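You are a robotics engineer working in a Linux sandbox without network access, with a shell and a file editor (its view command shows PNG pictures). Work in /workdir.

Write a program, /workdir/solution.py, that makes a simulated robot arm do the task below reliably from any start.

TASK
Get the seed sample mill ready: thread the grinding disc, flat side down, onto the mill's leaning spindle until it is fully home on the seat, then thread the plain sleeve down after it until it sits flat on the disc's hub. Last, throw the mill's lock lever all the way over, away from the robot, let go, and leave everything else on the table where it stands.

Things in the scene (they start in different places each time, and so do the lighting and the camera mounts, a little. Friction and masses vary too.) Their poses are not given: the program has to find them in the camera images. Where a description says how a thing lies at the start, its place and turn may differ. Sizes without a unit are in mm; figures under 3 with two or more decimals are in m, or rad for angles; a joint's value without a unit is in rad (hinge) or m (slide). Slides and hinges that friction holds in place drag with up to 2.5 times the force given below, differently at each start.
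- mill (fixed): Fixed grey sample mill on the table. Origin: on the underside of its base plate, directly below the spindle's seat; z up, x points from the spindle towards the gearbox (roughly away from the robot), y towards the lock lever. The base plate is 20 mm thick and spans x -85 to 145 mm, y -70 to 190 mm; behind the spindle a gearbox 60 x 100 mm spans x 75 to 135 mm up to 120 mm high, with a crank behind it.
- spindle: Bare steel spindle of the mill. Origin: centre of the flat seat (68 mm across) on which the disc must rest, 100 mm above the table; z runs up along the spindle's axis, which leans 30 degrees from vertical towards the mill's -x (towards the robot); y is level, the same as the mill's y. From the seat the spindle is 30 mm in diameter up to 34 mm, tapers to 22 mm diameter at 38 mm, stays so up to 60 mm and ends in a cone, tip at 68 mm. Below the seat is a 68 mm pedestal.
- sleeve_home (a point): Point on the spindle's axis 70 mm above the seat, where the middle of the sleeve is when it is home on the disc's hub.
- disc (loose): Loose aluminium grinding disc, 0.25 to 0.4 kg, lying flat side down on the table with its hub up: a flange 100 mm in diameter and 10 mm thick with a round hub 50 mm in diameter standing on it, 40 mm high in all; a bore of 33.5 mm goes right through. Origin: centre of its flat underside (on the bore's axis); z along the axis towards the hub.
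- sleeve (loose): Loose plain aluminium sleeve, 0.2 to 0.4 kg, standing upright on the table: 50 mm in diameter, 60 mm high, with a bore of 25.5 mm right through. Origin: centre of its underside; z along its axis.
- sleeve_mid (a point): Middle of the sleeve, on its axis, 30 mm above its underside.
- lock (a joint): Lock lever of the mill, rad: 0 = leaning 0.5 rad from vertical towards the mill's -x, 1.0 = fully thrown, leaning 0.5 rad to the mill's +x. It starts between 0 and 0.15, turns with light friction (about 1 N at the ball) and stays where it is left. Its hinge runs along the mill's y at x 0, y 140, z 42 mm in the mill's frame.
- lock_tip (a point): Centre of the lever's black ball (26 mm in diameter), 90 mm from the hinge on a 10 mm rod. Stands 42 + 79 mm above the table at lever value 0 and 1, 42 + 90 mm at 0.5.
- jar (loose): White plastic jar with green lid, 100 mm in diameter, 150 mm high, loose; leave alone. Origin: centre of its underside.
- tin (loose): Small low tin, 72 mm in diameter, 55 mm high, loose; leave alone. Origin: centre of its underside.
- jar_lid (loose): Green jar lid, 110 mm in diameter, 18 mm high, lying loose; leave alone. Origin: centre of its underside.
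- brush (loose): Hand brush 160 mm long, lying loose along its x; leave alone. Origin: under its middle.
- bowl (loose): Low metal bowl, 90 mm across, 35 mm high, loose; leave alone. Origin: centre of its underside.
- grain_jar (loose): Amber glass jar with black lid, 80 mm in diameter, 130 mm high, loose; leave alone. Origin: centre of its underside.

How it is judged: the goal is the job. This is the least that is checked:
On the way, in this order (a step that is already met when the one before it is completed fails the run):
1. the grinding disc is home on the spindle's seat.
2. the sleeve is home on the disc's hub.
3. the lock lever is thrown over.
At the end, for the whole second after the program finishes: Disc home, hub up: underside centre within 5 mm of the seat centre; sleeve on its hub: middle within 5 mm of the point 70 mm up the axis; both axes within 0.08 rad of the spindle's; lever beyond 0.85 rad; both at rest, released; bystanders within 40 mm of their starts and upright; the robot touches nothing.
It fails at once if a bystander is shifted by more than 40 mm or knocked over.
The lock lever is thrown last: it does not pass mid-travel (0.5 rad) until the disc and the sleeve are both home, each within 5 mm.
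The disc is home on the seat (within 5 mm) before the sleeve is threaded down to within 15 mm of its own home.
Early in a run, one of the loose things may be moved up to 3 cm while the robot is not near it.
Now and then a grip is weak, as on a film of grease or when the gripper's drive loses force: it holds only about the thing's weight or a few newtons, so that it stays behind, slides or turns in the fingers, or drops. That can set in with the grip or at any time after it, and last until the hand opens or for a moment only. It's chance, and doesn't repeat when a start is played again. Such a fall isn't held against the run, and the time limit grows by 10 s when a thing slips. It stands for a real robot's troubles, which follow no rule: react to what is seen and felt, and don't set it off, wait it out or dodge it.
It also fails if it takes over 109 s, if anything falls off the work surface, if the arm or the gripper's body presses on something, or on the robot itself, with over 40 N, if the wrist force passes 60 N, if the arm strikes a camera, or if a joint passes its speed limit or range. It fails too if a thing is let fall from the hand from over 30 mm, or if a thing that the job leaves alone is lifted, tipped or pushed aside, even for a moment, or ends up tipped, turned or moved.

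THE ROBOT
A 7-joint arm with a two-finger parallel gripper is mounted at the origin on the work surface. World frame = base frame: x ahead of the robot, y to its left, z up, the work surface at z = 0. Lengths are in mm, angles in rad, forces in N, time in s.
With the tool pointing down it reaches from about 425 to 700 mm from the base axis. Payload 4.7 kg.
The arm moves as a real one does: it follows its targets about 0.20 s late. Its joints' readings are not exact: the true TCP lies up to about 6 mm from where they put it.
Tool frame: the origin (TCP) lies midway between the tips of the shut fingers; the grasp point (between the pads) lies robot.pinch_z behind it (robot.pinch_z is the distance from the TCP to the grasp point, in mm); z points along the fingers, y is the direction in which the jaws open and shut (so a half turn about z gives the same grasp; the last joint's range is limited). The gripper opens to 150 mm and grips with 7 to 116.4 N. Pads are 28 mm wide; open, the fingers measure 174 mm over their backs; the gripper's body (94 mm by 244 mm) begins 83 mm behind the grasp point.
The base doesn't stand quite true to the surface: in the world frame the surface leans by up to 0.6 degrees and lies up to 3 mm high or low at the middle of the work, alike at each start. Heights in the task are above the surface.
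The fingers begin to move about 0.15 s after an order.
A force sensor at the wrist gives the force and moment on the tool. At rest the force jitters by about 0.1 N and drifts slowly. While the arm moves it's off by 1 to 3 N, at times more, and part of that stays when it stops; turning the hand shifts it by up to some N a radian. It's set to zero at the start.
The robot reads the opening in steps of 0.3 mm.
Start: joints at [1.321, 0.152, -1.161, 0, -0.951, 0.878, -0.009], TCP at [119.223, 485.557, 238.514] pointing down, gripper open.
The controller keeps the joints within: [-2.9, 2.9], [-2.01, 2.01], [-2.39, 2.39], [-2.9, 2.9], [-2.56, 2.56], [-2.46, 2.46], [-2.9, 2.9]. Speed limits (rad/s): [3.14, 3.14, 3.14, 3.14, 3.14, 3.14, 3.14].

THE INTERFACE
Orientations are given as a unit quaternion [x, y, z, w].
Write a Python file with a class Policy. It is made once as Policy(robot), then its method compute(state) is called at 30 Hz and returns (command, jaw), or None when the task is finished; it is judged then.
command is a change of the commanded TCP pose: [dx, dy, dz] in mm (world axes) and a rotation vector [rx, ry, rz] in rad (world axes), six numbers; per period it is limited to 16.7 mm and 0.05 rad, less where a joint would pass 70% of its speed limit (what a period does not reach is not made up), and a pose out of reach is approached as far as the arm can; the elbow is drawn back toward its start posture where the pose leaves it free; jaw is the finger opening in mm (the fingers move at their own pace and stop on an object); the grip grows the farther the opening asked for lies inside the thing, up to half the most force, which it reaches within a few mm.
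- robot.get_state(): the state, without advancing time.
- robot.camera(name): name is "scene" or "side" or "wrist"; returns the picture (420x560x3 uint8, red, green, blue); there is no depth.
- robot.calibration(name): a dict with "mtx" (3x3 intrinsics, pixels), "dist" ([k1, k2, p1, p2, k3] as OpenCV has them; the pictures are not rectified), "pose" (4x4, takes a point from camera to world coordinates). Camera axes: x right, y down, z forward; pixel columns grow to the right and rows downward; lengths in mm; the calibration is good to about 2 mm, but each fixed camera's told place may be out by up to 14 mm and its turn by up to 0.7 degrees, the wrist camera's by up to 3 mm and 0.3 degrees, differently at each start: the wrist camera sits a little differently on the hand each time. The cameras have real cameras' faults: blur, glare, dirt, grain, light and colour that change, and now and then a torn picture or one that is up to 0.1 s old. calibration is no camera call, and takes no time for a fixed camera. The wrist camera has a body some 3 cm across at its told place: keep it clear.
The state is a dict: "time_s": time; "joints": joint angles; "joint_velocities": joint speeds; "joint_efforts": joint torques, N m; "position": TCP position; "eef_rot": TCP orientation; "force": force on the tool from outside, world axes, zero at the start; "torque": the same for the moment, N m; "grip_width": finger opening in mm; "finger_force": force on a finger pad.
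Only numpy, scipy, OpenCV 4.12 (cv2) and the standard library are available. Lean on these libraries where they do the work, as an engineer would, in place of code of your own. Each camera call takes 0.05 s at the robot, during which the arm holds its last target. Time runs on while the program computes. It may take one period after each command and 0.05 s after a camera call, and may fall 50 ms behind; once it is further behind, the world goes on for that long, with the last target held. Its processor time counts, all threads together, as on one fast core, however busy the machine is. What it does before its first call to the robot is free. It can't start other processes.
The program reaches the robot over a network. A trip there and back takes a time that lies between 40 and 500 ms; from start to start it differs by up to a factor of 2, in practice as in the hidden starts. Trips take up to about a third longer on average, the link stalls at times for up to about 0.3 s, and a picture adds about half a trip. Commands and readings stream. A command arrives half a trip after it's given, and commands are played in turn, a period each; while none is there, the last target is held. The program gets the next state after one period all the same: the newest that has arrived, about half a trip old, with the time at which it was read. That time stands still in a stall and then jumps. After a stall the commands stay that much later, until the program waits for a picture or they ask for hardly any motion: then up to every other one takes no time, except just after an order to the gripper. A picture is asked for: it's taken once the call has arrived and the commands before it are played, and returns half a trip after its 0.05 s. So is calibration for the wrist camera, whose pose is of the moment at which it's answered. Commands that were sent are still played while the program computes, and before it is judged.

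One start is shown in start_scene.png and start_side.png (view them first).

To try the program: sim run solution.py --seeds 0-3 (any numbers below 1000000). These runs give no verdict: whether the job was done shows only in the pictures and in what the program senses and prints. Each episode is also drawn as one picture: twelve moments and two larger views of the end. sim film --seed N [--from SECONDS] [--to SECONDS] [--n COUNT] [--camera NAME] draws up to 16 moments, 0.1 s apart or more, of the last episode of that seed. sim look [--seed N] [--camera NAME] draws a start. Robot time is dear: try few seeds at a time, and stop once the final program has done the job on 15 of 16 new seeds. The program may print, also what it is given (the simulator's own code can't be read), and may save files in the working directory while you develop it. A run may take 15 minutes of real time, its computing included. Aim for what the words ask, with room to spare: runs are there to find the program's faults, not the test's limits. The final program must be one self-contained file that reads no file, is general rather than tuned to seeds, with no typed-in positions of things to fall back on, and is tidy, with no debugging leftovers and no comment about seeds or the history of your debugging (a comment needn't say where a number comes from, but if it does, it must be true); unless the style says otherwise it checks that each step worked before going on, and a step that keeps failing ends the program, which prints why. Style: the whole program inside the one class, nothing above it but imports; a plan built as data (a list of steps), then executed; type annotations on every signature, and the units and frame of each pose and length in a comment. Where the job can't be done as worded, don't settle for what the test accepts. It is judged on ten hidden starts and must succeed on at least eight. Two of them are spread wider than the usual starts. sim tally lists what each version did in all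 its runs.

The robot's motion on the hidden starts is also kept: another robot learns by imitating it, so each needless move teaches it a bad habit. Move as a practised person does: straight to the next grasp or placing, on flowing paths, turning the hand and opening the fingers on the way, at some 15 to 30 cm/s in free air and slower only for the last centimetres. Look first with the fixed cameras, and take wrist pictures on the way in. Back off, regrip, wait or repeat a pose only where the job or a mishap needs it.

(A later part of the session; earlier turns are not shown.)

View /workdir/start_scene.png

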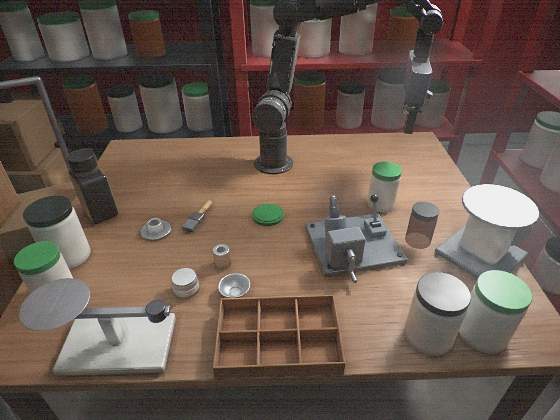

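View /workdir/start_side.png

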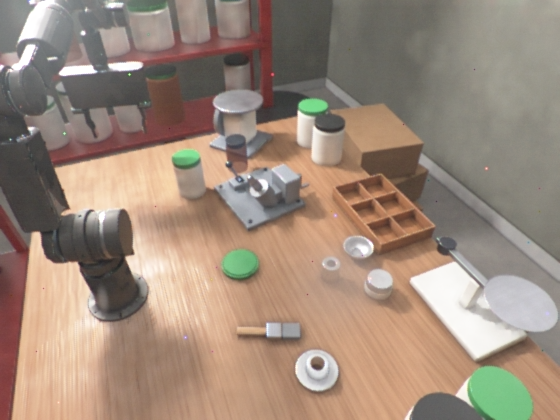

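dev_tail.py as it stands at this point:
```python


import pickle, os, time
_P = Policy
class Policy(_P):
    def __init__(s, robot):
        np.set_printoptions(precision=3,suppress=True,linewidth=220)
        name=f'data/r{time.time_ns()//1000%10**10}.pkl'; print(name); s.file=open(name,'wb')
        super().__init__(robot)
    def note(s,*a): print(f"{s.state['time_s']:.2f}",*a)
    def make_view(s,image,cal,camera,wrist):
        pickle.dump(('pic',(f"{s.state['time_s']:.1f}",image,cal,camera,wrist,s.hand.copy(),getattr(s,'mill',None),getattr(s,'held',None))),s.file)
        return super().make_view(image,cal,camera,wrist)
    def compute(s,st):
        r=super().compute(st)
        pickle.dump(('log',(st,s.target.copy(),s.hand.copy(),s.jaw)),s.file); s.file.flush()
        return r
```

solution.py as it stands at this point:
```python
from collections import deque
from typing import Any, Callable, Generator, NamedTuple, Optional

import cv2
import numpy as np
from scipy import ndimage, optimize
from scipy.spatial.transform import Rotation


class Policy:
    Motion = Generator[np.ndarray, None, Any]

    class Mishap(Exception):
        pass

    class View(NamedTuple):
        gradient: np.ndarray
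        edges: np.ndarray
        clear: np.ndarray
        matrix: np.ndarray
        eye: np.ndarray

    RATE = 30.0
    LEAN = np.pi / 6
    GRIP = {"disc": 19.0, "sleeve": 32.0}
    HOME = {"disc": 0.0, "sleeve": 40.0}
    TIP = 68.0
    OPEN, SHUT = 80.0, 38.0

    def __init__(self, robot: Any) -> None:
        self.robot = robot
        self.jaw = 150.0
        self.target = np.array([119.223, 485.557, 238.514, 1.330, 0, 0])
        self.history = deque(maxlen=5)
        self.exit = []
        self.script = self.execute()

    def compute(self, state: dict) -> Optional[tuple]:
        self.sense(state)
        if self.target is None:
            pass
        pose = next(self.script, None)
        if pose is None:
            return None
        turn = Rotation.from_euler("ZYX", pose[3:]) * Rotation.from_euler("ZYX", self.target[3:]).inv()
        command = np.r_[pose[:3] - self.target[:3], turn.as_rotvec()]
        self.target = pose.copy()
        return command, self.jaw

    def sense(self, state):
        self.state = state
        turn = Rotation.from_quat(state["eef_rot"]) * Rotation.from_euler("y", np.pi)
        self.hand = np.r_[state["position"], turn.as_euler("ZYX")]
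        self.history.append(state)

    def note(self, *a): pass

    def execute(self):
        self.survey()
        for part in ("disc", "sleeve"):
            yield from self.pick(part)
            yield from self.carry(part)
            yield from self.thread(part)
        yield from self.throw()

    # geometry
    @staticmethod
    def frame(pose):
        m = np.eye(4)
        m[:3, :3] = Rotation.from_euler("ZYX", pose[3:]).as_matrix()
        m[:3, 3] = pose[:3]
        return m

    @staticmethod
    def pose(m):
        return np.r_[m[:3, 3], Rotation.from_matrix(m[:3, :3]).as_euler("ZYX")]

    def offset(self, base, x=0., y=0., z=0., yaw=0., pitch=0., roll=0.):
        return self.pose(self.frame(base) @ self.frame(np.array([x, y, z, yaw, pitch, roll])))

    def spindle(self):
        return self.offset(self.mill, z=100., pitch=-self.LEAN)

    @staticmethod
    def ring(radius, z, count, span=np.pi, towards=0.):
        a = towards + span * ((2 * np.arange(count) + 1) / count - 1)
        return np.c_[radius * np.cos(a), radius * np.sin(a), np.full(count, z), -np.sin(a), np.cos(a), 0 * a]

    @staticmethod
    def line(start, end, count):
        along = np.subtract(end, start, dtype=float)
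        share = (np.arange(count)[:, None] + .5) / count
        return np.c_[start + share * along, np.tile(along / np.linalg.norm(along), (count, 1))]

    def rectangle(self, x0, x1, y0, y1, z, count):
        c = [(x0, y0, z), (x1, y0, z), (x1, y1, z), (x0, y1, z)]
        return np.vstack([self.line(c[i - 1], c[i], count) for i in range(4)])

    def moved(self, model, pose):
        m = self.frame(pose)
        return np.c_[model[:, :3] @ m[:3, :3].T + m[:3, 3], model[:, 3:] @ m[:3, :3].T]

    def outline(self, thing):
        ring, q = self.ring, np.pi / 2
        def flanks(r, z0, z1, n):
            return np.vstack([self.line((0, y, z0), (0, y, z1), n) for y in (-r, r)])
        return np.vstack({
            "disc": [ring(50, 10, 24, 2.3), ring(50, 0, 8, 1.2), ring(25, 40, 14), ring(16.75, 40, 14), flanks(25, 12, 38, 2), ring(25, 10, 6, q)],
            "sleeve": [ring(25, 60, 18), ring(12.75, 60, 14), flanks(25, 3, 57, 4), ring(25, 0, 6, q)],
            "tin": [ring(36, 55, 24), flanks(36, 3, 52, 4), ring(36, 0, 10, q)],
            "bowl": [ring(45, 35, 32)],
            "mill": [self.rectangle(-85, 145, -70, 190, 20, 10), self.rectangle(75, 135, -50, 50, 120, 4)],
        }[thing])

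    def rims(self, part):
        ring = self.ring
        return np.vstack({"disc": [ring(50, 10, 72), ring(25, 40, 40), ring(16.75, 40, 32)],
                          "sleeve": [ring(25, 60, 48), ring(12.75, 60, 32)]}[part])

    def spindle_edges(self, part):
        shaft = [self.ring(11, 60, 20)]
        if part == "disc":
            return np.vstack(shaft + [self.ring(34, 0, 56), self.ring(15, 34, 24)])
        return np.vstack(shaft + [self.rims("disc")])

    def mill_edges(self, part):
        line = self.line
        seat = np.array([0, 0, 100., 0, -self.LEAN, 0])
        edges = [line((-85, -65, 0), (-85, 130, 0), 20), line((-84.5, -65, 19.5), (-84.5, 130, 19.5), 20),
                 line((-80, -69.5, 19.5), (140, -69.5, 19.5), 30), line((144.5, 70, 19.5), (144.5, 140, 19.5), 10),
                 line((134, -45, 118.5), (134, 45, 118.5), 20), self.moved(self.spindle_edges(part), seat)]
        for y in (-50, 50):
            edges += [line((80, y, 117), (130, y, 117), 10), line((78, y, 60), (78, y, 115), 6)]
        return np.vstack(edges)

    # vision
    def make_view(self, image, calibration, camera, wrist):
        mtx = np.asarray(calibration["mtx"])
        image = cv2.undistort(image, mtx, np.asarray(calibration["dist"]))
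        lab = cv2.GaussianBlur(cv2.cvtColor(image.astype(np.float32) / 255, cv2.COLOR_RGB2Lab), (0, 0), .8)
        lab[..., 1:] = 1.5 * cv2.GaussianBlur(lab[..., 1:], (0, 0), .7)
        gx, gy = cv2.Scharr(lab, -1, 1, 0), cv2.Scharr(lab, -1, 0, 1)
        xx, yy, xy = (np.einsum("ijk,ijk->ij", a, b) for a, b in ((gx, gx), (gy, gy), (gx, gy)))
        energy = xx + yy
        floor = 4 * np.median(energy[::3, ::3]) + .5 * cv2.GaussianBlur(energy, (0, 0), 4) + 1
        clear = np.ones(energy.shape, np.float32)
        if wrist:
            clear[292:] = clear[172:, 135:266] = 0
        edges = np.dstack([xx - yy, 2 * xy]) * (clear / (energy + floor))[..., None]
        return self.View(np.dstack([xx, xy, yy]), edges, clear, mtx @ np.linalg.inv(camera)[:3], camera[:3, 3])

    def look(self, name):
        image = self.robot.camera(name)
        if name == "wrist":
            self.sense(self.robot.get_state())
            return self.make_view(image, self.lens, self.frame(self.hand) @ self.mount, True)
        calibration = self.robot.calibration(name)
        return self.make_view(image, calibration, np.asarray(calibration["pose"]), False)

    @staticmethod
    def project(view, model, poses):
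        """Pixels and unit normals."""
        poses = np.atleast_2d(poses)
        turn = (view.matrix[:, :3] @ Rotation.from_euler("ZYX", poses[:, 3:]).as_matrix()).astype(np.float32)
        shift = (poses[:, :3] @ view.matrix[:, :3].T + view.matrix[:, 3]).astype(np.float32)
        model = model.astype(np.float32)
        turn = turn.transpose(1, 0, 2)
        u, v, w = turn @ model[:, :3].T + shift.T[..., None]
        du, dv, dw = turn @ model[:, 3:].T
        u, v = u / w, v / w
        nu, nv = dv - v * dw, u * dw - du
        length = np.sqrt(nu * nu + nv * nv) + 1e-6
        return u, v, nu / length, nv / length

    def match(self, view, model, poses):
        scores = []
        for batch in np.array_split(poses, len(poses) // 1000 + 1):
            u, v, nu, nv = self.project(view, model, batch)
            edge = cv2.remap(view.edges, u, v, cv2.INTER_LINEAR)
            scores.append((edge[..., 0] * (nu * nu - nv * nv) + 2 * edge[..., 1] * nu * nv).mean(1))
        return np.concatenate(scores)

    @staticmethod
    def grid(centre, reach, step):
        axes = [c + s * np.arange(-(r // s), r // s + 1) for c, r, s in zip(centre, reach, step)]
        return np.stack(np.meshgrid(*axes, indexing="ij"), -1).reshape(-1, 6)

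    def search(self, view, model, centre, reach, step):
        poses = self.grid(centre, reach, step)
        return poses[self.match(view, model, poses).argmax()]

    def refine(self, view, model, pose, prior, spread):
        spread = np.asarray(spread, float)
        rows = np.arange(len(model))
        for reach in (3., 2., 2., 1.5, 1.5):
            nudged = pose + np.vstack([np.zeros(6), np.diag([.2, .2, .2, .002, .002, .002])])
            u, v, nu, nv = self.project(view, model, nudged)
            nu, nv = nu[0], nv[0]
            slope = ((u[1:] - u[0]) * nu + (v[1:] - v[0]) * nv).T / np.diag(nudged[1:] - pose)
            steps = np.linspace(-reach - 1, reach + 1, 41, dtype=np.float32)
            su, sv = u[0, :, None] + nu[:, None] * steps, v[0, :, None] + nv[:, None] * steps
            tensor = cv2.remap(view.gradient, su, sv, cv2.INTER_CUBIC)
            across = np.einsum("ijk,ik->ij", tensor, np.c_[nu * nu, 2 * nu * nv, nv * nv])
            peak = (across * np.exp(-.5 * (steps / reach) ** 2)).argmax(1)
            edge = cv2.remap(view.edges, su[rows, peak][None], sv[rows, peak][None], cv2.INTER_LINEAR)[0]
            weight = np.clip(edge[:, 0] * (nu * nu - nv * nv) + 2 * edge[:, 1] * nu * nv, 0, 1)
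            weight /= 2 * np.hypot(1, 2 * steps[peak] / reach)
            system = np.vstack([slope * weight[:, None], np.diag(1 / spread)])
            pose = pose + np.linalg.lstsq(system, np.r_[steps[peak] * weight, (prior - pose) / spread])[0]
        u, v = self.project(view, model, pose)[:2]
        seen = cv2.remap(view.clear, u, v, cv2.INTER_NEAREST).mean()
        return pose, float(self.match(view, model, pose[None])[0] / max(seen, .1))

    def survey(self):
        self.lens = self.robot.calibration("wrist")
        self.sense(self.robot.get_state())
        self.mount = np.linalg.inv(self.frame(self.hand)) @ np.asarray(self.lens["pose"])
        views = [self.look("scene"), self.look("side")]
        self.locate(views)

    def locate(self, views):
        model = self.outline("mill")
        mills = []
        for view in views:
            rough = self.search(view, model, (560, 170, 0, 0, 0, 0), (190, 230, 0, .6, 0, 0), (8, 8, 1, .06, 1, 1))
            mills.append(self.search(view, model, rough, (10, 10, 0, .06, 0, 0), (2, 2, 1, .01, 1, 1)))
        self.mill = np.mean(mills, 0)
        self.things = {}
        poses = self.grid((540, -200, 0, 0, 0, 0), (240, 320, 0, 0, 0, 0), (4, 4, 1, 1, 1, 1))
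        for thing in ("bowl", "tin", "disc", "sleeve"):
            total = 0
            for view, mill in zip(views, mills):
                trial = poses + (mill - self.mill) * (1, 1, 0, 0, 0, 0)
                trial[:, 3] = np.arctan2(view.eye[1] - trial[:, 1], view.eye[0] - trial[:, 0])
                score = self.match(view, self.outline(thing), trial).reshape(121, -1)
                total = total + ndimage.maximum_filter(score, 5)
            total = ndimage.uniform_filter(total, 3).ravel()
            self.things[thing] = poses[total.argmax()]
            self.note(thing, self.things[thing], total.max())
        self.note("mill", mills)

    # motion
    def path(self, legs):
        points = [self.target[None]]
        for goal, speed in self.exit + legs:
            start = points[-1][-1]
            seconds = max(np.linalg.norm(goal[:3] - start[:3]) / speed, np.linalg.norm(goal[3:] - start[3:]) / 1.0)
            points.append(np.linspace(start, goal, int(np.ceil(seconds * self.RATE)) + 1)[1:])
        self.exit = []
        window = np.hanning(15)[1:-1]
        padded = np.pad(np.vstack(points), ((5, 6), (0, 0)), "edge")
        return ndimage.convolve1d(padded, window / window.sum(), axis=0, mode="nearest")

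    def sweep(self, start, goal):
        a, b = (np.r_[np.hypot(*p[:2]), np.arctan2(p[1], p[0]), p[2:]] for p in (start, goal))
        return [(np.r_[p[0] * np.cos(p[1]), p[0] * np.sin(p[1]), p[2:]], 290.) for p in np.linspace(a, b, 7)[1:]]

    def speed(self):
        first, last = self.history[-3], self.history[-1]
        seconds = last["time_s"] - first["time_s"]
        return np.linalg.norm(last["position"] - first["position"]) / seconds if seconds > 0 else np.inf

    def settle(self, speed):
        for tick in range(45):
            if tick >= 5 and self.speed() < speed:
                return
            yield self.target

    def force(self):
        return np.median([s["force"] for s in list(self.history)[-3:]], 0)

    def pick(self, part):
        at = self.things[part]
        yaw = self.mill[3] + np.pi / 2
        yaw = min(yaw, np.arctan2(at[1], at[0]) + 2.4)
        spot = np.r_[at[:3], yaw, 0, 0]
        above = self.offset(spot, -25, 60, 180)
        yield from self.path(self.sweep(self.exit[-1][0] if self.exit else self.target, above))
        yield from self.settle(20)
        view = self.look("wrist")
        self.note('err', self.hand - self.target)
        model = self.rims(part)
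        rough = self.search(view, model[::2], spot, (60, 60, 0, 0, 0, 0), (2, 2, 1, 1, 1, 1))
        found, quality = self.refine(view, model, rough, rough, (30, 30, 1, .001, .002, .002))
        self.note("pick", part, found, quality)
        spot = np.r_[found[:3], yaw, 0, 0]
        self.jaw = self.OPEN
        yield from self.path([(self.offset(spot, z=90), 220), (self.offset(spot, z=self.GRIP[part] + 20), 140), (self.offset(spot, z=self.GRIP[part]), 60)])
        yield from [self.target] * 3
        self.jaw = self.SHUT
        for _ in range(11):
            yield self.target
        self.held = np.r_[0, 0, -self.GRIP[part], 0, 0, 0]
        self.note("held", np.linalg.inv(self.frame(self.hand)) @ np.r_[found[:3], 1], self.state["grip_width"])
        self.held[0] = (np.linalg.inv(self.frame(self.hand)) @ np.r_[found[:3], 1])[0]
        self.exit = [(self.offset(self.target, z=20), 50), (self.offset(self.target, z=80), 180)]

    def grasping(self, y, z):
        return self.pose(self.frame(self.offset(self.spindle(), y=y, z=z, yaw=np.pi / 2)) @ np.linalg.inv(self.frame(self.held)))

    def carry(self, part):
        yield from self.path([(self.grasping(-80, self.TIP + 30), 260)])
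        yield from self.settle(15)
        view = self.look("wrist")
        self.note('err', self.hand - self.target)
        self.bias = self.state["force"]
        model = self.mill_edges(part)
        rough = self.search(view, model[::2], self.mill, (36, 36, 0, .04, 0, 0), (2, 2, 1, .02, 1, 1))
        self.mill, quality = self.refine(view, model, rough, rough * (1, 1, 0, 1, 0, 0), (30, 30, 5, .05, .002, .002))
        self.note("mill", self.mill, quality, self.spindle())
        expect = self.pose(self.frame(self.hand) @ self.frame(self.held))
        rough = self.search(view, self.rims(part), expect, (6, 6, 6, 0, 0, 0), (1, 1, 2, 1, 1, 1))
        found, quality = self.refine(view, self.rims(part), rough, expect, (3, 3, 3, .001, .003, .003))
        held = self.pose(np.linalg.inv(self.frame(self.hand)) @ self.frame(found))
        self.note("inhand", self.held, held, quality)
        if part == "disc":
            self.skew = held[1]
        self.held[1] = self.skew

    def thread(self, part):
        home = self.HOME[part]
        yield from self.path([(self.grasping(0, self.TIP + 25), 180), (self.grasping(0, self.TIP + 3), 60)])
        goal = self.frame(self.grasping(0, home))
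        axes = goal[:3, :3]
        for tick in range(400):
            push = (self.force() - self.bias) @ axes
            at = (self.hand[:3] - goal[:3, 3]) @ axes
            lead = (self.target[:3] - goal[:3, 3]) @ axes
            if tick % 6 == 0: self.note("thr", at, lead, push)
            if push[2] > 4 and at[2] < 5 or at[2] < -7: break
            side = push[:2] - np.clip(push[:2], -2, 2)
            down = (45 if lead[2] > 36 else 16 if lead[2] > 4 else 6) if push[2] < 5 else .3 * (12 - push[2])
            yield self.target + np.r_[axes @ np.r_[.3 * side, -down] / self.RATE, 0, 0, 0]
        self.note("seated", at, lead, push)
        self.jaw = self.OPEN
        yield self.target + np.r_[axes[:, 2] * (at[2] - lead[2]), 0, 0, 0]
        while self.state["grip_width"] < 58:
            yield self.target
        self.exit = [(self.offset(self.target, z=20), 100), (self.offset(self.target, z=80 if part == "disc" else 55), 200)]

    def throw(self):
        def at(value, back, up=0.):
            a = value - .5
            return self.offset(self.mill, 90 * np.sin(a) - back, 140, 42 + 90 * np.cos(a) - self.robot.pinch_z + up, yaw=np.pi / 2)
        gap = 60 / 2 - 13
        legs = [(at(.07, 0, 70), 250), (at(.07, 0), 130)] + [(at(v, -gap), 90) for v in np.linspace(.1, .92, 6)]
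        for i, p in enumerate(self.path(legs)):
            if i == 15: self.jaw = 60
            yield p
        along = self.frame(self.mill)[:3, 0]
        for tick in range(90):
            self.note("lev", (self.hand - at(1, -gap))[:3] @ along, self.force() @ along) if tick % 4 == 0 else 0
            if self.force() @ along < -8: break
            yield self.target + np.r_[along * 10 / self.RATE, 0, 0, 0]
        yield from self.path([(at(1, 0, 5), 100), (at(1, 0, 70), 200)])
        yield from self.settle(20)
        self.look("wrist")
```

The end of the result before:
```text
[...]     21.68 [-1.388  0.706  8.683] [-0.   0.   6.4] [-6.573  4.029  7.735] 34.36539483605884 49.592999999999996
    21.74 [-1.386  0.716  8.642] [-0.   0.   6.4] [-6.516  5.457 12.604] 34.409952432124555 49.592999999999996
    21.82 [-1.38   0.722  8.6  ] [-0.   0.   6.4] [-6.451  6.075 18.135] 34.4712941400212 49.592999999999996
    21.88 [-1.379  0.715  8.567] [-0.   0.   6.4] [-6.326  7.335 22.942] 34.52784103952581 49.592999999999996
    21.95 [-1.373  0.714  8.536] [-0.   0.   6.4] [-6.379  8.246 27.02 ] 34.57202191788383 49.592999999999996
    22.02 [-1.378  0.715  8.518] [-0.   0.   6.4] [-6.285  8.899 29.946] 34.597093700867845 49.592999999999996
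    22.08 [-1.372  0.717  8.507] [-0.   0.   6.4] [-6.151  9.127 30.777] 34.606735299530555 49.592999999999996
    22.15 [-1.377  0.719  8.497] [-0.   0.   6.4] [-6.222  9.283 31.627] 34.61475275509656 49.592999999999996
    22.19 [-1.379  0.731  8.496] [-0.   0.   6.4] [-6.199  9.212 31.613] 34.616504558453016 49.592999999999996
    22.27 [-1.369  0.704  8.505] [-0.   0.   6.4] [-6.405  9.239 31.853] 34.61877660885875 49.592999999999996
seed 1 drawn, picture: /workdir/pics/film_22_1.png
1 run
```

```bash
cd /workdir; cat > solution.py <<'E'
from collections import Counter, deque
from typing import Any, Callable, Generator, NamedTuple, Optional, Sequence

import cv2
import numpy as np
from scipy import ndimage
from scipy.spatial.transform import Rotation


class Policy:
    """Threads the disc and the sleeve onto the mill's spindle, then throws the lock lever.

    A pose is [x, y, z, yaw, pitch, roll] in mm and rad (Euler ZYX), in the world frame unless
    said otherwise. The hand frame lies at the TCP: z points back up the fingers, the jaws move
    along y and the wrist camera sits towards +x. An edge model has one row per edge point:
    its place (mm) and its unit tangent, both in the frame of the thing.
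    """

    Motion = Generator[np.ndarray, None, Any]  # yields one target pose of the hand per period
    Leg = tuple[np.ndarray, float]  # goal pose of the hand, speed on the way there in mm/s

    class Mishap(Exception):
        """A step's check failed."""

    class Step(NamedTuple):
        name: str
        action: Callable
        arguments: tuple
        fallback: str  # the step to resume from after a mishap

    class View(NamedTuple):
        tensor: np.ndarray  # per pixel: xx, xy, yy of the colour gradient
        edges: np.ndarray  # per pixel: cos and sin of twice the edge normal, times its salience
        clear: np.ndarray  # per pixel: 1 where the hand does not block the view
        matrix: np.ndarray  # 3x4, world (mm) to undistorted pixels
        eye: np.ndarray  # the camera's place, mm, world

    RATE = 30.0  # periods per second
    START = (119.223, 485.557, 238.514, 1.33, 0.0, 0.0)  # the hand's first target pose, world
    LEAN = np.pi / 6  # rad, spindle from vertical
    TIP = 68.0  # mm, spindle frame: height of the tip
    HOME = {"disc": 0.0, "sleeve": 40.0}  # mm, spindle frame: a part's underside when home
    GRASP = {"disc": 18.0, "sleeve": 31.0}  # mm, part frame: height of the TCP when gripping
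    SIZE = {"bowl": (45, 35), "tin": (36, 55), "disc": (50, 40), "sleeve": (25, 60)}  # mm: radius, height
    OPEN, SHUT, EMPTY = 80.0, 38.0, 45.0  # mm of opening: two orders, and the width of a lost grip
    SEEN = 0.3  # least edge score of a trusted fit
    TRIES = 4  # failures of one step that end the program

    def __init__(self, robot: Any) -> None:
        self.robot = robot
        self.target = np.array(self.START)  # commanded pose of the hand, world
        self.hand = self.target.copy()  # measured pose of the hand, world
        self.jaw = 150.0  # mm, ordered opening
        self.states: deque = deque(maxlen=3)
        self.way_out: list = []  # legs that lead clear of the last contact; the next path begins with them
        self.lens: dict = {}  # calibration of the wrist camera
        self.mount = np.eye(4)  # wrist camera to hand frame, mm
        self.mill = np.zeros(6)  # pose, world
        self.things: dict = {}  # name: pose, world
        self.held = np.zeros(6)  # pose of the gripped part, hand frame
        self.skew = np.zeros(6)  # mm, hand frame: where the camera shows a gripped part, less where it was expected
        self.tare = np.zeros(3)  # N, world: force reading with the part hanging free
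        self.seated: set = set()  # parts known to be home
        self.script = self.execute(self.plan())

    # ------------------------------------------------------------------ plan

    def plan(self) -> list:
        steps = [self.Step("survey", self.survey, (), "survey")]
        for part in ("disc", "sleeve"):
            steps += [
                self.Step(f"pick {part}", self.pick, (part,), f"pick {part}"),
                self.Step(f"carry {part}", self.carry, (part,), f"pick {part}"),
                self.Step(f"aim {part}", self.aim, (part,), f"carry {part}"),
                self.Step(f"thread {part}", self.thread, (part,), f"carry {part}"),
                self.Step(f"confirm {part}", self.confirm, (part,), f"pick {part}"),
            ]
        return steps + [self.Step("throw lever", self.throw, (), "throw lever")]

    def execute(self, steps: list) -> Motion:
        names = [step.name for step in steps]
        failures: Counter = Counter()
        index = 0
        while index < len(steps):
            step = steps[index]
            try:
                yield from step.action(*step.arguments)
                index += 1
            except self.Mishap as mishap:
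                failures[step.name] += 1
                print(f"{step.name}: {mishap}")
                if failures[step.name] >= self.TRIES:
                    print(f"Giving up: '{step.name}' failed {self.TRIES} times.")
                    return
                index = names.index(step.fallback)
        print("Done: the disc and the sleeve are home and the lever is thrown.")

    def compute(self, state: dict) -> Optional[tuple]:
        self.sense(state)
        pose = next(self.script, None)
        if pose is None:
            return None
        turn = Rotation.from_euler("ZYX", pose[3:]) * Rotation.from_euler("ZYX", self.target[3:]).inv()
        command = np.r_[pose[:3] - self.target[:3], turn.as_rotvec()]
        self.target = pose.copy()
        return command, self.jaw

    # ------------------------------------------------------------------ steps

    def survey(self) -> Motion:
        """Find the mill and the loose things with the fixed cameras."""
        self.lens = self.robot.calibration("wrist")
        self.sense(self.robot.get_state())
        self.mount = np.linalg.inv(self.frame(self.hand)) @ np.asarray(self.lens["pose"])
        views = [self.look("scene"), self.look("side")]
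        model = self.outline("mill")
        mills = []
        for view in views:
            rough = self.search(view, model, (550, 160, 0, 0, 0, 0), (200, 240, 0, 0.6, 0, 0), (8, 8, 1, 0.06, 1, 1))
            mills.append(self.search(view, model, rough, (10, 10, 0, 0.06, 0, 0), (2, 2, 1, 0.01, 1, 1)))
        if np.linalg.norm((mills[0] - mills[1])[:2]) > 70:
            raise self.Mishap("the fixed cameras disagree on where the mill stands")
        self.mill = np.mean(mills, axis=0)
        self.slips = [(mill - self.mill) * (1, 1, 0, 0, 0, 0) for mill in mills]
        for thing in self.SIZE:
            self.things[thing], score = self.locate(views, thing)
            if thing in self.HOME and score < self.SEEN:
                raise self.Mishap(f"the fixed cameras do not show the {thing}")
        yield self.target

    def pick(self, part: str) -> Motion:
        """Go to the part, take a wrist picture on the way in, and grip it from above."""
        self.jaw = self.OPEN
        spot = np.r_[self.things[part][:3], self.free_yaw(part), 0, 0]
        yield from self.path(self.sweep(self.offset(spot, x=-25, y=60, z=180)))
        yield from self.settle(20)
        model = self.rims(part)
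        for _ in range(2):
            view = self.look("wrist")
            rough = self.search(view, model[::2], spot, (66, 66, 0, 0, 0, 0), (2, 2, 1, 1, 1, 1))
            found, score = self.refine(view, model, rough, rough, (30, 30, 0.5, 0.001, 0.002, 0.002))
            if score > self.SEEN:
                break
        else:
            raise self.Mishap("it is not where it was expected")
        self.things[part] = found
        grasp = np.r_[found[:2], self.GRASP[part], self.free_yaw(part), 0, 0]
        yield from self.path([(self.offset(grasp, z=70), 220), (self.offset(grasp, z=18), 140), (grasp, 60)])
        yield from self.hold(3)
        self.jaw = self.SHUT
        yield from self.hold(11)
        self.held = np.array([0, 0, -self.GRASP[part], 0, 0, 0])
        self.way_out = [(self.offset(grasp, z=15), 50), (self.offset(grasp, z=85), 180)]

    def carry(self, part: str) -> Motion:
        """Bring the part beside the spindle's tip, where the wrist camera looks down the spindle."""
        for pose in self.path([(self.holding(-78, self.TIP + 30), 260)]):
            self.check_grip(part)
            yield pose
        yield from self.settle(15)
        self.check_grip(part)

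    def aim(self, part: str) -> Motion:
        """Measure the spindle and the gripped part in one picture, so that the camera's errors cancel."""
        view = self.look("wrist")
        self.tare = self.states[-1]["force"]
        if part == "disc":
            self.measure_mill(view)
        self.measure_held(view, part)
        yield self.target

    def thread(self, part: str) -> Motion:
        """Lower the part along the spindle, giving way sideways, until it is felt to sit; then let go."""
        home = self.holding(0, self.HOME[part])
        axes = self.frame(home)[:3, :3]
        entry = self.TIP - self.HOME[part]  # mm above home, as are all heights here
        for pose in self.path([(self.holding(0, self.TIP + 28), 150), (self.holding(0, self.TIP - 20), 45)]):
            if (pose - home)[:3] @ axes[:, 2] < entry + 12:
                break
            yield pose
        blocked = 0  # periods
        while True:
            push = (self.force() - self.tare) @ axes  # N, hand frame
            height, ordered = ((pose - home)[:3] @ axes[:, 2] for pose in (self.hand, self.target))
            touching = push[2] > 5
            blocked += touching
            if touching and height < 5:
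                self.seated.add(part)
                break
            if height < -4 or blocked > 2 * self.RATE or self.width() < self.EMPTY:
                break
            if ordered < 16 and self.jaw == self.SHUT:
                self.jaw = self.width() + 0.45  # a light grip slides before the stiff arm can press hard
            sink = np.interp(ordered, (3, 12, 30, 50), (7, 18, 25, 50)) / self.RATE
            if touching:
                sink = ordered - height + 0.8
            elif blocked:
                sink = min(sink, 6 / self.RATE)
            sink = min(sink, ordered + 5.5)
            give = 0.3 * (push[:2] - np.clip(push[:2], -2, 2)) / self.RATE
            yield self.target + np.r_[axes @ np.r_[give, -sink], 0, 0, 0]
        yield self.offset(self.target, z=height - ordered)
        if height > entry - 12 and self.width() > self.EMPTY:
            self.jaw = self.SHUT
            self.way_out = [(self.offset(home, z=entry + 25), 60)]
            raise self.Mishap("it catches on the tip")
        self.jaw = self.OPEN
        yield from self.hold(5)
        clear = self.TIP + 22 if part == "disc" else self.HOME[part] + self.SIZE[part][1] + 25  # mm, spindle frame
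        self.way_out = [(self.offset(self.target, z=10), 80), (self.over_spindle(0, clear), 200)]

    def confirm(self, part: str) -> Motion:
        """If the part was not felt to sit, look whether it is home."""
        if part in self.seated:
            return
        raise self.Mishap("not felt")
        yield self.target

    def throw(self) -> Motion:
        """Put the open jaws round the lever's ball and push it over until its stop is felt."""
        self.jaw = 56.0
        slack = self.jaw / 2 - 13  # mm, between a pad and the ball when the ball is midway
        legs = [(self.at_ball(0.07, 0, 65), 250), (self.at_ball(0.07, 0, 0), 130)]
        legs += [(self.at_ball(value, slack, 0), 110) for value in np.linspace(0.1, 0.94, 6)]
        yield from self.path(legs)
        along = self.frame(self.mill)[:3, 0]
        stop = self.at_ball(1.0, slack, 0)
        thrown = False
        while not thrown and (self.target - stop)[:3] @ along < 10:
            yield self.target + np.r_[along * 10 / self.RATE, 0, 0, 0]
            thrown = self.force() @ along < -6 and (self.hand - stop)[:3] @ along > -6
        yield from self.path([(self.at_ball(1.0, 4, 8), 100), (self.at_ball(1.0, 0, 65), 200)])
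        if not thrown:
            raise self.Mishap("the lever's stop was not felt")

    # ------------------------------------------------------------------ places of the hand

    def spindle(self) -> np.ndarray:
        """Pose of the spindle, world."""
        return self.offset(self.mill, z=100, pitch=-self.LEAN)

    def over_spindle(self, y: float, z: float) -> np.ndarray:
        """Hand pose (world) with the TCP at y, z (mm, spindle frame) and the jaws in the plane of the lean."""
        return self.offset(self.spindle(), y=y, z=z, yaw=np.pi / 2)

    def holding(self, y: float, z: float) -> np.ndarray:
        """Hand pose (world) that puts the gripped part's underside at y, z (mm, spindle frame)."""
        return self.pose(self.frame(self.over_spindle(y, z)) @ np.linalg.inv(self.frame(self.held)))

    def at_ball(self, value: float, ahead: float, above: float) -> np.ndarray:
        """Hand pose (world) with the pads ahead of and above the ball (mm, mill frame) at a lever value (rad)."""
        x, z = 90 * np.sin(value - 0.5), 42 + 90 * np.cos(value - 0.5)
        return self.offset(self.mill, x + ahead, 140, z - self.robot.pinch_z + above, yaw=np.pi / 2)

    def free_yaw(self, part: str) -> float:
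        """Yaw (rad, world) for gripping the part: near the threading yaw, with the hand clear of its neighbours."""
        # Upright cylinders, mm: x, y, radius and top (world), or x, y, radius and underside (hand frame).
        others = [(*self.things[name][:2], *self.SIZE[name]) for name in self.things.keys() - self.seated - {part}]
        others += [(*self.offset(self.mill, x, y)[:2], radius, top) for x, y, radius, top in
                   ((-20, 0, 55, 200), (105, -22, 42, 120), (105, 22, 42, 120), (-40, 140, 20, 145))]
        hand = [(0, side * y, radius, z) for side in (-1, 1) for y, radius, z in ((46, 14, 0), (62, 14, 22), (80, 58, 94))]
        others, hand = np.array(others), np.array(hand + [(65, -10, 40, 94)])
        x, y = self.things[part][:2]
        yaws = self.mill[3] + np.pi / 2 + np.arange(-2.4, 1.25, 0.1)
        yaws = yaws[np.abs(yaws - np.arctan2(y, x)) < 2.5]  # range of the last joint
        centres = x + 1j * y + np.exp(1j * yaws)[:, None] * (hand[:, 0] + 1j * hand[:, 1])
        gaps = np.abs(centres[..., None] - others[:, 0] - 1j * others[:, 1]) - hand[:, 2, None] - others[:, 2]
        level = hand[:, 3, None] + self.GRASP[part] < others[:, 3] + 8
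        room = np.where(level, gaps, np.inf).min(axis=(1, 2))
        return float(yaws[np.argmax(np.minimum(room, 35) - 8 * np.abs(yaws - self.mill[3] - np.pi / 2))])

    # ------------------------------------------------------------------ motion and touch

    def sense(self, state: dict) -> None:
        turn = Rotation.from_quat(state["eef_rot"]) * Rotation.from_euler("y", np.pi)
        self.hand = np.r_[state["position"], turn.as_euler("ZYX")]
        self.states.append(state)

    def force(self) -> np.ndarray:
        """Force on the tool (N, world), rid of single spikes."""
        return np.median([state["force"] for state in self.states], axis=0)

    def width(self) -> float:
        """Opening of the fingers, mm."""
        return self.states[-1]["grip_width"]

    def check_grip(self, part: str) -> None:
        if self.width() < self.EMPTY:
            self.things[part] = np.r_[self.hand[:2], 0, 0, 0, 0]
            raise self.Mishap("it slipped out of the fingers")

    def path(self, legs: list) -> np.ndarray:
        """Target poses, one per period, along the pending way out and then the legs, with corners rounded."""
        points = [self.target[None]]
        for goal, speed in self.way_out + legs:
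            start = points[-1][-1]
            seconds = max(np.linalg.norm((goal - start)[:3]) / speed, np.linalg.norm((goal - start)[3:]))  # 1 rad/s
            points.append(np.linspace(start, goal, int(seconds * self.RATE + 0.5) + 2)[1:])
        self.way_out = []
        window = np.hanning(15)
        padded = np.pad(np.vstack(points), ((4, 6), (0, 0)), "edge")
        return ndimage.convolve1d(padded, window / window.sum(), axis=0, mode="nearest")

    def sweep(self, goal: np.ndarray) -> list:
        """Legs that swing round the base to a pose (world), so that the arm does not fold up on the way."""
        start = self.way_out[-1][0] if self.way_out else self.target
        ends = [np.r_[np.hypot(*pose[:2]), np.arctan2(pose[1], pose[0]), pose[2:]] for pose in (start, goal)]
        count = int(abs(ends[1][1] - ends[0][1]) / 0.3) + 2
        return [(np.r_[p[0] * np.cos(p[1]), p[0] * np.sin(p[1]), p[2:]], 300) for p in np.linspace(*ends, count)[1:]]

    def hold(self, periods: int) -> Motion:
        for _ in range(periods):
            yield self.target

    def settle(self, speed: float) -> Motion:
        """Hold the target until the hand is slower than the speed (mm/s), as a sharp picture needs."""
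        yield from self.hold(5)
        for _ in range(40):
            first, last = self.states[0], self.states[-1]
            if np.linalg.norm(last["position"] - first["position"]) < speed * (last["time_s"] - first["time_s"]):
                return
            yield self.target

    # ------------------------------------------------------------------ measuring

    def locate(self, views: list, thing: str) -> tuple:
        """Pose (world) and score of an upright round thing on the table, from the fixed cameras' views."""
        poses = self.grid((540, -200, 0, 0, 0, 0), (240, 320, 0, 0, 0, 0), (4, 4, 1, 1, 1, 1))
        model = self.outline(thing)
        maps = []
        for view, slip in zip(views, self.slips):
            shown = poses + slip
            shown[:, 3] = np.arctan2(view.eye[1] - shown[:, 1], view.eye[0] - shown[:, 0])
            scores = self.match(view, model, shown).reshape(len(np.unique(poses[:, 0])), -1)
            maps.append(ndimage.maximum_filter(scores, 5))
        total = np.mean(maps, axis=0)
        best = ndimage.uniform_filter(total, 3).argmax()
        return poses[best], float(total.flat[best])

    def measure_mill(self, view: View) -> None:
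        model = self.mill_edges()
        rough = self.search(view, model[::2], self.mill, (36, 36, 0, 0.04, 0, 0), (2, 2, 1, 0.02, 1, 1))
        found, score = self.refine(view, model, rough, rough, (30, 30, 5, 0.05, 0.002, 0.002))
        if score < self.SEEN:
            raise self.Mishap("the wrist camera does not show the mill")
        # The picture tells depth poorly, so the mill slides along the spindle until it stands on the table.
        axis = self.frame(self.offset(found, pitch=-self.LEAN))[:3, 2]
        self.mill = np.r_[found[:3] - axis * found[2] / axis[2], found[3], 0, 0]

    def measure_held(self, view: View, part: str) -> None:
        model = self.held_edges(part)
        view = view._replace(matrix=view.matrix @ self.frame(self.hand))  # fits are now in the hand frame
        nominal = np.array([0, 0, -self.GRASP[part], 0, 0, 0])
        expected = nominal + self.skew
        play = 5 if part == "disc" else 1  # mm sideways: little of the sleeve shows, so it relies on the skew
        rough = self.search(view, model, expected - (0, 0, 11, 0, 0, 0), (play, play, 15, 0, 0, 0), (1, 1, 1.5, 1, 1, 1))
        found, score = self.refine(view, model, rough, expected, (play / 2, play / 2, 10, 0.001, 0.003, 0.003))
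        if part == "disc":
            self.skew = (found - nominal) * (1, 1, 0, 0, 0, 0)
        self.held = nominal + self.skew

    # ------------------------------------------------------------------ edge fitting

    def look(self, camera: str) -> View:
        image = self.robot.camera(camera)
        if camera == "wrist":
            self.sense(self.robot.get_state())
            return self.make_view(image, self.lens, self.frame(self.hand) @ self.mount, True)
        calibration = self.robot.calibration(camera)
        return self.make_view(image, calibration, np.asarray(calibration["pose"]), False)

    def make_view(self, image: np.ndarray, lens: dict, place: np.ndarray, on_hand: bool) -> View:
        """Edge maps of a picture; place takes the camera frame to the world (4x4, mm)."""
        intrinsics = np.asarray(lens["mtx"])
        image = cv2.undistort(image, intrinsics, np.asarray(lens["dist"]))
        lab = cv2.GaussianBlur(cv2.cvtColor(image.astype(np.float32) / 255, cv2.COLOR_RGB2Lab), (0, 0), 0.8)
        lab[..., 1:] = 1.5 * cv2.GaussianBlur(lab[..., 1:], (0, 0), 0.7)
        gx, gy = cv2.Scharr(lab, -1, 1, 0), cv2.Scharr(lab, -1, 0, 1)
        xx, xy, yy = (np.einsum("ijk,ijk->ij", a, b) for a, b in ((gx, gx), (gx, gy), (gy, gy)))
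        energy = xx + yy
        clutter = 4 * np.median(energy[::3, ::3]) + 0.5 * cv2.GaussianBlur(energy, (0, 0), 4) + 1
        clear = np.ones_like(energy)
        if on_hand:
            clear[292:] = clear[172:, 135:266] = 0  # the gripper's body and the camera's bracket
        edges = np.dstack([xx - yy, 2 * xy]) * (clear / (energy + clutter))[..., None]
        return self.View(np.dstack([xx, xy, yy]), edges, clear, intrinsics @ np.linalg.inv(place)[:3], place[:3, 3])

    @staticmethod
    def project(view: View, model: np.ndarray, poses: np.ndarray) -> tuple:
        """Column, row and unit normal of each edge point in the picture, one array row per pose."""
        turn = view.matrix[:, :3] @ Rotation.from_euler("ZYX", poses[:, 3:]).as_matrix()
        shift = view.matrix[:, :3] @ poses[:, :3].T + view.matrix[:, 3:]
        turn, shift, model = (a.astype(np.float32) for a in (turn.transpose(1, 0, 2), shift, model))
        u, v, w = turn @ model[:, :3].T + shift[..., None]
        du, dv, dw = turn @ model[:, 3:].T
        u, v = u / w, v / w
        nu, nv = dv - v * dw, u * dw - du
        length = np.sqrt(nu * nu + nv * nv) + 1e-6
        return u, v, nu / length, nv / length

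    @staticmethod
    def agreement(view: View, u: np.ndarray, v: np.ndarray, nu: np.ndarray, nv: np.ndarray) -> np.ndarray:
        """From -1 to 1: how clearly the picture has an edge with the given normal at each pixel."""
        edge = cv2.remap(view.edges, u, v, cv2.INTER_LINEAR)
        return edge[..., 0] * (nu * nu - nv * nv) + 2 * edge[..., 1] * nu * nv

    def match(self, view: View, model: np.ndarray, poses: np.ndarray) -> np.ndarray:
        """Mean edge agreement of the model at each pose."""
        batches = np.array_split(poses, len(poses) // 1000 + 1)
        return np.concatenate([self.agreement(view, *self.project(view, model, b)).mean(axis=1) for b in batches])

    @staticmethod
    def grid(centre: Sequence, reach: Sequence, step: Sequence) -> np.ndarray:
        """Poses on a lattice round a centre; all three are given per pose coordinate (mm, rad)."""
        axes = [c + s * np.arange(-round(r / s), round(r / s) + 1) for c, r, s in zip(centre, reach, step)]
        return np.stack(np.meshgrid(*axes, indexing="ij"), axis=-1).reshape(-1, 6).astype(float)

    def search(self, view: View, model: np.ndarray, centre: Sequence, reach: Sequence, step: Sequence) -> np.ndarray:
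        """The best matching pose on a lattice."""
        poses = self.grid(centre, reach, step)
        return poses[self.match(view, model, poses).argmax()]

    def refine(self, view: View, model: np.ndarray, pose: np.ndarray, prior: np.ndarray, spread: Sequence) -> tuple:
        """Pull the model onto the nearest edges, held to a prior pose by its spread (mm, rad); gives pose and score."""
        nudge = np.array([0.2, 0.2, 0.2, 0.002, 0.002, 0.002])  # mm, rad
        stiffness = 1 / np.asarray(spread)
        for reach in (3.0, 2.0, 2.0, 1.5, 1.5):  # pixels
            u, v, nu, nv = self.project(view, model, np.vstack([pose, pose + np.diag(nudge)]))
            slope = ((u[1:] - u[0]) * nu[0] + (v[1:] - v[0]) * nv[0]).T / nudge
            u, v, nu, nv = (a[0, :, None] for a in (u, v, nu, nv))
            steps = np.linspace(-reach - 1, reach + 1, 41, dtype=np.float32)
            tensor = cv2.remap(view.tensor, u + nu * steps, v + nv * steps, cv2.INTER_CUBIC)
            across = (tensor * np.dstack([nu * nu, 2 * nu * nv, nv * nv])).sum(axis=2)
            miss = steps[(across * np.exp(-0.5 * (steps / reach) ** 2)).argmax(axis=1), None]
            weight = self.agreement(view, u + nu * miss, v + nv * miss, nu, nv).clip(0) / np.hypot(2, 4 * miss / reach)
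            system = np.vstack([slope * weight, np.diag(stiffness)])
            pose = pose + np.linalg.lstsq(system, np.r_[(miss * weight)[:, 0], (prior - pose) * stiffness], rcond=None)[0]
        u, v, nu, nv = self.project(view, model, pose[None])
        shown = cv2.remap(view.clear, u, v, cv2.INTER_NEAREST).sum()
        return pose, float(self.agreement(view, u, v, nu, nv).sum() / max(shown, len(model) / 4))

    # ------------------------------------------------------------------ edge models

    def outline(self, thing: str) -> np.ndarray:
        """What a fixed camera sees of a thing; for the round ones the camera lies towards +x."""
        ring, flanks, half = self.ring, self.flanks, np.pi / 2
        return np.vstack({
            "disc": [ring(50, 10, 24, 2.3), ring(50, 0, 8, 1.2), ring(25, 40, 14), ring(16.75, 40, 14),
                     flanks(25, 12, 38, 2), ring(25, 10, 6, half)],
            "sleeve": [ring(25, 60, 18), ring(12.75, 60, 14), flanks(25, 3, 57, 4), ring(25, 0, 6, half)],
            "tin": [ring(36, 55, 24), flanks(36, 3, 52, 4), ring(36, 0, 10, half)],
            "bowl": [ring(45, 35, 32)],
            "mill": [self.rectangle(-85, 145, -70, 190, 20, 10), self.rectangle(75, 135, -50, 50, 120, 4)],
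        }[thing])

    def rims(self, part: str) -> np.ndarray:
        """What the wrist camera sees of a part from above."""
        if part == "disc":
            return np.vstack([self.ring(50, 10, 72), self.ring(25, 40, 40), self.ring(16.75, 40, 32)])
        return np.vstack([self.ring(25, 60, 48), self.ring(12.75, 60, 32)])

    def held_edges(self, part: str) -> np.ndarray:
        """What the wrist camera, which lies towards +x, can see of a part between the fingers."""
        if part == "disc":
            return self.rims(part)
        return np.vstack([self.ring(25, 60, 48), self.ring(25, 0, 48, 1.3)])

    def mill_edges(self) -> np.ndarray:
        """What the wrist camera sees of the bare mill when it looks down the spindle."""
        line = self.line
        spindle = np.vstack([self.ring(34, 0, 56), self.ring(15, 34, 24), self.ring(11, 60, 20)])
        edges = [self.moved(spindle, np.array([0, 0, 100, 0, -self.LEAN, 0])),
                 line((-85, -65, 0), (-85, 130, 0), 20), line((-84.5, -65, 19.5), (-84.5, 130, 19.5), 20),
                 line((-80, -69.5, 19.5), (140, -69.5, 19.5), 30), line((144.5, 70, 19.5), (144.5, 140, 19.5), 10),
                 line((134, -45, 118.5), (134, 45, 118.5), 20)]
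        for y in (-50, 50):  # the gearbox's sides, short of its rounded corners
            edges += [line((80, y, 117), (130, y, 117), 10), line((78, y, 60), (78, y, 115), 6)]
        return np.vstack(edges)

    @staticmethod
    def ring(radius: float, z: float, count: int, span: float = np.pi) -> np.ndarray:
        """A level circle about the z axis (mm), or its arc within span (rad) of +x."""
        angle = span * ((2 * np.arange(count) + 1) / count - 1)
        cos, sin = np.cos(angle), np.sin(angle)
        return np.c_[radius * cos, radius * sin, np.full(count, z), -sin, cos, np.zeros(count)]

    @staticmethod
    def line(start: Sequence, end: Sequence, count: int) -> np.ndarray:
        """A straight edge between two points (mm)."""
        along = np.subtract(end, start, dtype=float)
        share = (np.arange(count)[:, None] + 0.5) / count
        return np.c_[start + share * along, np.tile(along / np.linalg.norm(along), (count, 1))]

    def flanks(self, radius: float, low: float, high: float, count: int) -> np.ndarray:
        """The two sides of an upright cylinder (mm) seen from +x."""
        return np.vstack([self.line((0, y, low), (0, y, high), count) for y in (-radius, radius)])

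    def rectangle(self, x0: float, x1: float, y0: float, y1: float, z: float, count: int) -> np.ndarray:
        """A level rectangle (mm) with count points a side."""
        corners = [(x0, y0, z), (x1, y0, z), (x1, y1, z), (x0, y1, z)]
        return np.vstack([self.line(corners[i - 1], corners[i], count) for i in range(4)])

    # ------------------------------------------------------------------ poses

    def moved(self, model: np.ndarray, pose: np.ndarray) -> np.ndarray:
        """An edge model carried into the frame in which the pose is given."""
        turn = self.frame(pose)[:3, :3]
        return np.c_[model[:, :3] @ turn.T + pose[:3], model[:, 3:] @ turn.T]

    def offset(self, base: np.ndarray, x: float = 0, y: float = 0, z: float = 0,
               yaw: float = 0, pitch: float = 0) -> np.ndarray:
        """A pose shifted (mm) and then turned (rad) in its own frame."""
        return self.pose(self.frame(base) @ self.frame(np.array([x, y, z, yaw, pitch, 0.0])))

    @staticmethod
    def frame(pose: np.ndarray) -> np.ndarray:
        """The 4x4 matrix of a pose."""
        matrix = np.eye(4)
        matrix[:3, :3] = Rotation.from_euler("ZYX", pose[3:]).as_matrix()
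        matrix[:3, 3] = pose[:3]
        return matrix

    @staticmethod
    def pose(matrix: np.ndarray) -> np.ndarray:
        """The pose of a 4x4 matrix."""
        return np.r_[matrix[:3, 3], Rotation.from_matrix(matrix[:3, :3]).as_euler("ZYX")]
E
cat > dev_tail.py <<'E'


import pickle, os, time, sys
_P = Policy
class Policy(_P):
    def __init__(s, robot):
        np.set_printoptions(precision=2,suppress=True,linewidth=220)
        name=f'data/r{time.time_ns()//1000%10**10}.pkl'; print(name); s.file=open(name,'wb'); s.trace=[]; s.weak=False
        super().__init__(robot)
    def note(s,*a): print(f"{s.states[-1]['time_s']:.1f}",*a)
    def make_view(s,image,cal,camera,wrist):
        pickle.dump(('pic',(f"{s.states[-1]['time_s']:.1f}",image,cal,camera,wrist,s.hand.copy(),s.mill.copy(),s.held.copy(),sys._getframe(2).f_code.co_name)),s.file)
        return super().make_view(image,cal,camera,wrist)
    def refine(s,*a):
        r=super().refine(*a); s.note(sys._getframe(1).f_code.co_name,r[0],round(r[1],2)); return r
    def survey(s):
        yield from super().survey(); s.note('survey',s.mill[[0,1,3]],{k:v[:2] for k,v in s.things.items()})
    def thread(s,part):
        home=s.holding(0,s.HOME[part]); ax=s.frame(home)[:3,:3]; s.trace=[]
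        try:
            for p in super().thread(part):
                s.trace.append(np.r_[(s.hand-home)[:3]@ax,(s.states[-1]['force']-s.tare)@ax,s.states[-1]['finger_force']]); yield p
        finally:
            T=np.array(s.trace); k=T[:,2]<s.TIP-s.HOME[part]
            if k.any():
                k2=k&(T[:,2]>6)
                s.note('thread',part,part in s.seated,'end',T[-7],'maxlat',np.hypot(T[k,3],T[k,4]).max().round(1),'ax on way',T[k2,5].max().round(1) if k2.any() else None,'peak',T[k,5].max().round(1))
    def throw(s):
        best=(-99,0)
        for p in super().throw():
            al=s.frame(s.mill)[:3,0]; best=max(best,((s.hand-s.at_ball(1,15,0))[:3]@al,s.force()@al)); yield p
        s.note('lever',np.array(best))
    def compute(s,st):
        r=super().compute(st)
        w=s.jaw==s.SHUT and 45<st['grip_width']<50.3 and st['finger_force']<30
        if w and s.weak==3: s.note('WEAK DRIVE',st['finger_force'])
        s.weak=s.weak+1 if w else 0
        pickle.dump(('log',(st,s.target.copy(),s.hand.copy(),s.jaw)),s.file); s.file.flush()
        return r
E
cat solution.py dev_tail.py > dev.py; sim run dev.py --seeds 1-4 | tee out1.txt
```

```text
seed 1: ran (34.74 s, 0.71 s of it while the program computed)
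  peaks (forces smoothed over 0.04 s; joint_speed as a share of its limit): {'wrist_N': 27.18, 'joint_speed': 0.44}
  printed:
    data/r2089910680.pkl
    1.2 survey [497.    55.     0.23] {'bowl': array([ 668., -184.]), 'tin': array([ 652., -292.]), 'disc': array([ 400., -328.]), 'sleeve': array([ 552., -256.])}
    5.9 pick [ 374.68 -338.05   -0.12    1.8     0.      0.  ] 0.56
    11.2 measure_mill [485.2   64.68  -7.37   0.22   0.     0.  ] 0.55
    11.2 measure_held [ -0.1    1.67 -21.68   0.    -0.    -0.  ] 0.58
    15.9 thread disc True end [-0.04 -0.1   2.5  -0.11  1.18  5.33  1.28] maxlat 1.5 ax on way 0.6 peak 5.5
    18.8 pick [ 540.1  -249.38   -0.05    1.99   -0.      0.  ] 0.71
    24.0 measure_held [ -0.07   1.66 -36.4   -0.     0.     0.  ] 0.69
    28.0 thread sleeve True end [-0.45  0.22  1.53 -4.38  2.53  5.28 15.82] maxlat 7.0 ax on way 1.6 peak 16.8
    33.2 lever [  2.12 -11.  ]
    Done: the disc and the sleeve are home and the lever is thrown.
seed 2: ran (34.05 s, 0.73 s of it while the program computed)
  peaks (forces smoothed over 0.04 s; joint_speed as a share of its limit): {'wrist_N': 26.62, 'joint_speed': 0.41}
  printed:
    data/r2089932932.pkl
    1.4 survey [555.  112.   -0.2] {'bowl': array([676., -80.]), 'tin': array([ 652., -304.]), 'disc': array([ 424., -340.]), 'sleeve': array([508., -52.])}
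    6.1 pick [ 410.   -352.78   -0.13    1.37   -0.      0.  ] 0.49
    11.7 measure_mill [544.96  93.32  -2.87  -0.2    0.    -0.  ] 0.48
    11.7 measure_held [ -0.57  -0.33 -21.7    0.    -0.     0.  ] 0.34
    16.1 thread disc True end [ 0.35 -0.08  3.2   1.93  1.03  6.04  1.92] maxlat 2.7 ax on way 0.8 peak 8.6
    18.3 pick [505.54 -35.68  -0.05   0.87  -0.     0.  ] 0.69
    23.0 measure_held [ -0.56  -0.29 -34.7    0.     0.     0.  ] 0.61
    27.2 thread sleeve True end [ 0.13 -0.19  0.69 -0.65  1.67  6.89 14.56] maxlat 4.1 ax on way 0.4 peak 17.9
    32.4 lever [  0.29 -12.95]
    Done: the disc and the sleeve are home and the lever is thrown.
seed 3: ran (36.07 s, 0.72 s of it while the program computed)
  peaks (forces smoothed over 0.04 s; joint_speed as a share of its limit): {'wrist_N': 18.45, 'joint_speed': 0.38}
  printed:
    data/r2089910372.pkl
    1.4 survey [490.   101.     0.05] {'bowl': array([ 696., -136.]), 'tin': array([ 672., -264.]), 'disc': array([ 468., -400.]), 'sleeve': array([ 504., -228.])}
    6.5 pick [ 438.79 -394.16   -0.15    1.63    0.      0.  ] 0.59
    12.3 measure_mill [479.23 107.02  -4.33   0.04   0.    -0.  ] 0.54
    12.3 measure_held [ -0.16  -0.36 -22.77   0.    -0.     0.  ] 0.53
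    17.1 thread disc True end [ 0.22 -0.05  3.08 -0.25  0.64  6.36  4.67] maxlat 2.6 ax on way 0.5 peak 12.5
    20.3 pick [ 493.72 -223.68   -0.06    1.61   -0.      0.  ] 0.76
    25.5 measure_held [ -0.11  -0.36 -38.08  -0.     0.     0.  ] 0.58
    29.4 thread sleeve True end [-0.41 -0.24  2.04 -4.25 -1.11  6.43  9.78] maxlat 6.5 ax on way 2.1 peak 14.8
    34.6 lever [  2.14 -11.89]
    Done: the disc and the sleeve are home and the lever is thrown.
seed 4: ran (34.68 s, 0.73 s of it while the program computed)
  peaks (forces smoothed over 0.04 s; joint_speed as a share of its limit): {'wrist_N': 22.79, 'joint_speed': 0.45}
  printed:
    data/r2089910595.pkl
    1.3 survey [573.   117.    -0.21] {'bowl': array([ 652., -128.]), 'tin': array([ 652., -288.]), 'disc': array([ 420., -260.]), 'sleeve': array([ 468., -128.])}
    5.8 pick [ 418.92 -237.38   -0.16    1.36    0.      0.  ] 0.53
    11.1 measure_mill [585.6  116.99  -6.35  -0.2    0.    -0.  ] 0.52
    11.1 measure_held [  0.22  -0.08 -22.8    0.    -0.     0.  ] 0.51
    16.0 thread disc True end [ 0.28 -0.17  0.84 -0.21  1.32  6.04 11.74] maxlat 3.0 ax on way 0.7 peak 15.1
    18.6 pick [ 479.25 -118.4    -0.07    1.37   -0.      0.  ] 0.72
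    23.5 measure_held [  0.22  -0.04 -35.7    0.     0.     0.  ] 0.57
    27.8 thread sleeve True end [ 0.4  -0.26 -0.15 -0.01  1.34  6.44 14.19] maxlat 3.5 ax on way 0.4 peak 17.5
    33.2 lever [  3.56 -10.62]
    Done: the disc and the sleeve are home and the lever is thrown.
seed 1 drawn, picture: /workdir/pics/film_26_1.png
seed 2 drawn, picture: /workdir/pics/film_26_2.png
seed 3 drawn, picture: /workdir/pics/film_26_3.png
seed 4 drawn, picture: /workdir/pics/film_26_4.png
4 run
```

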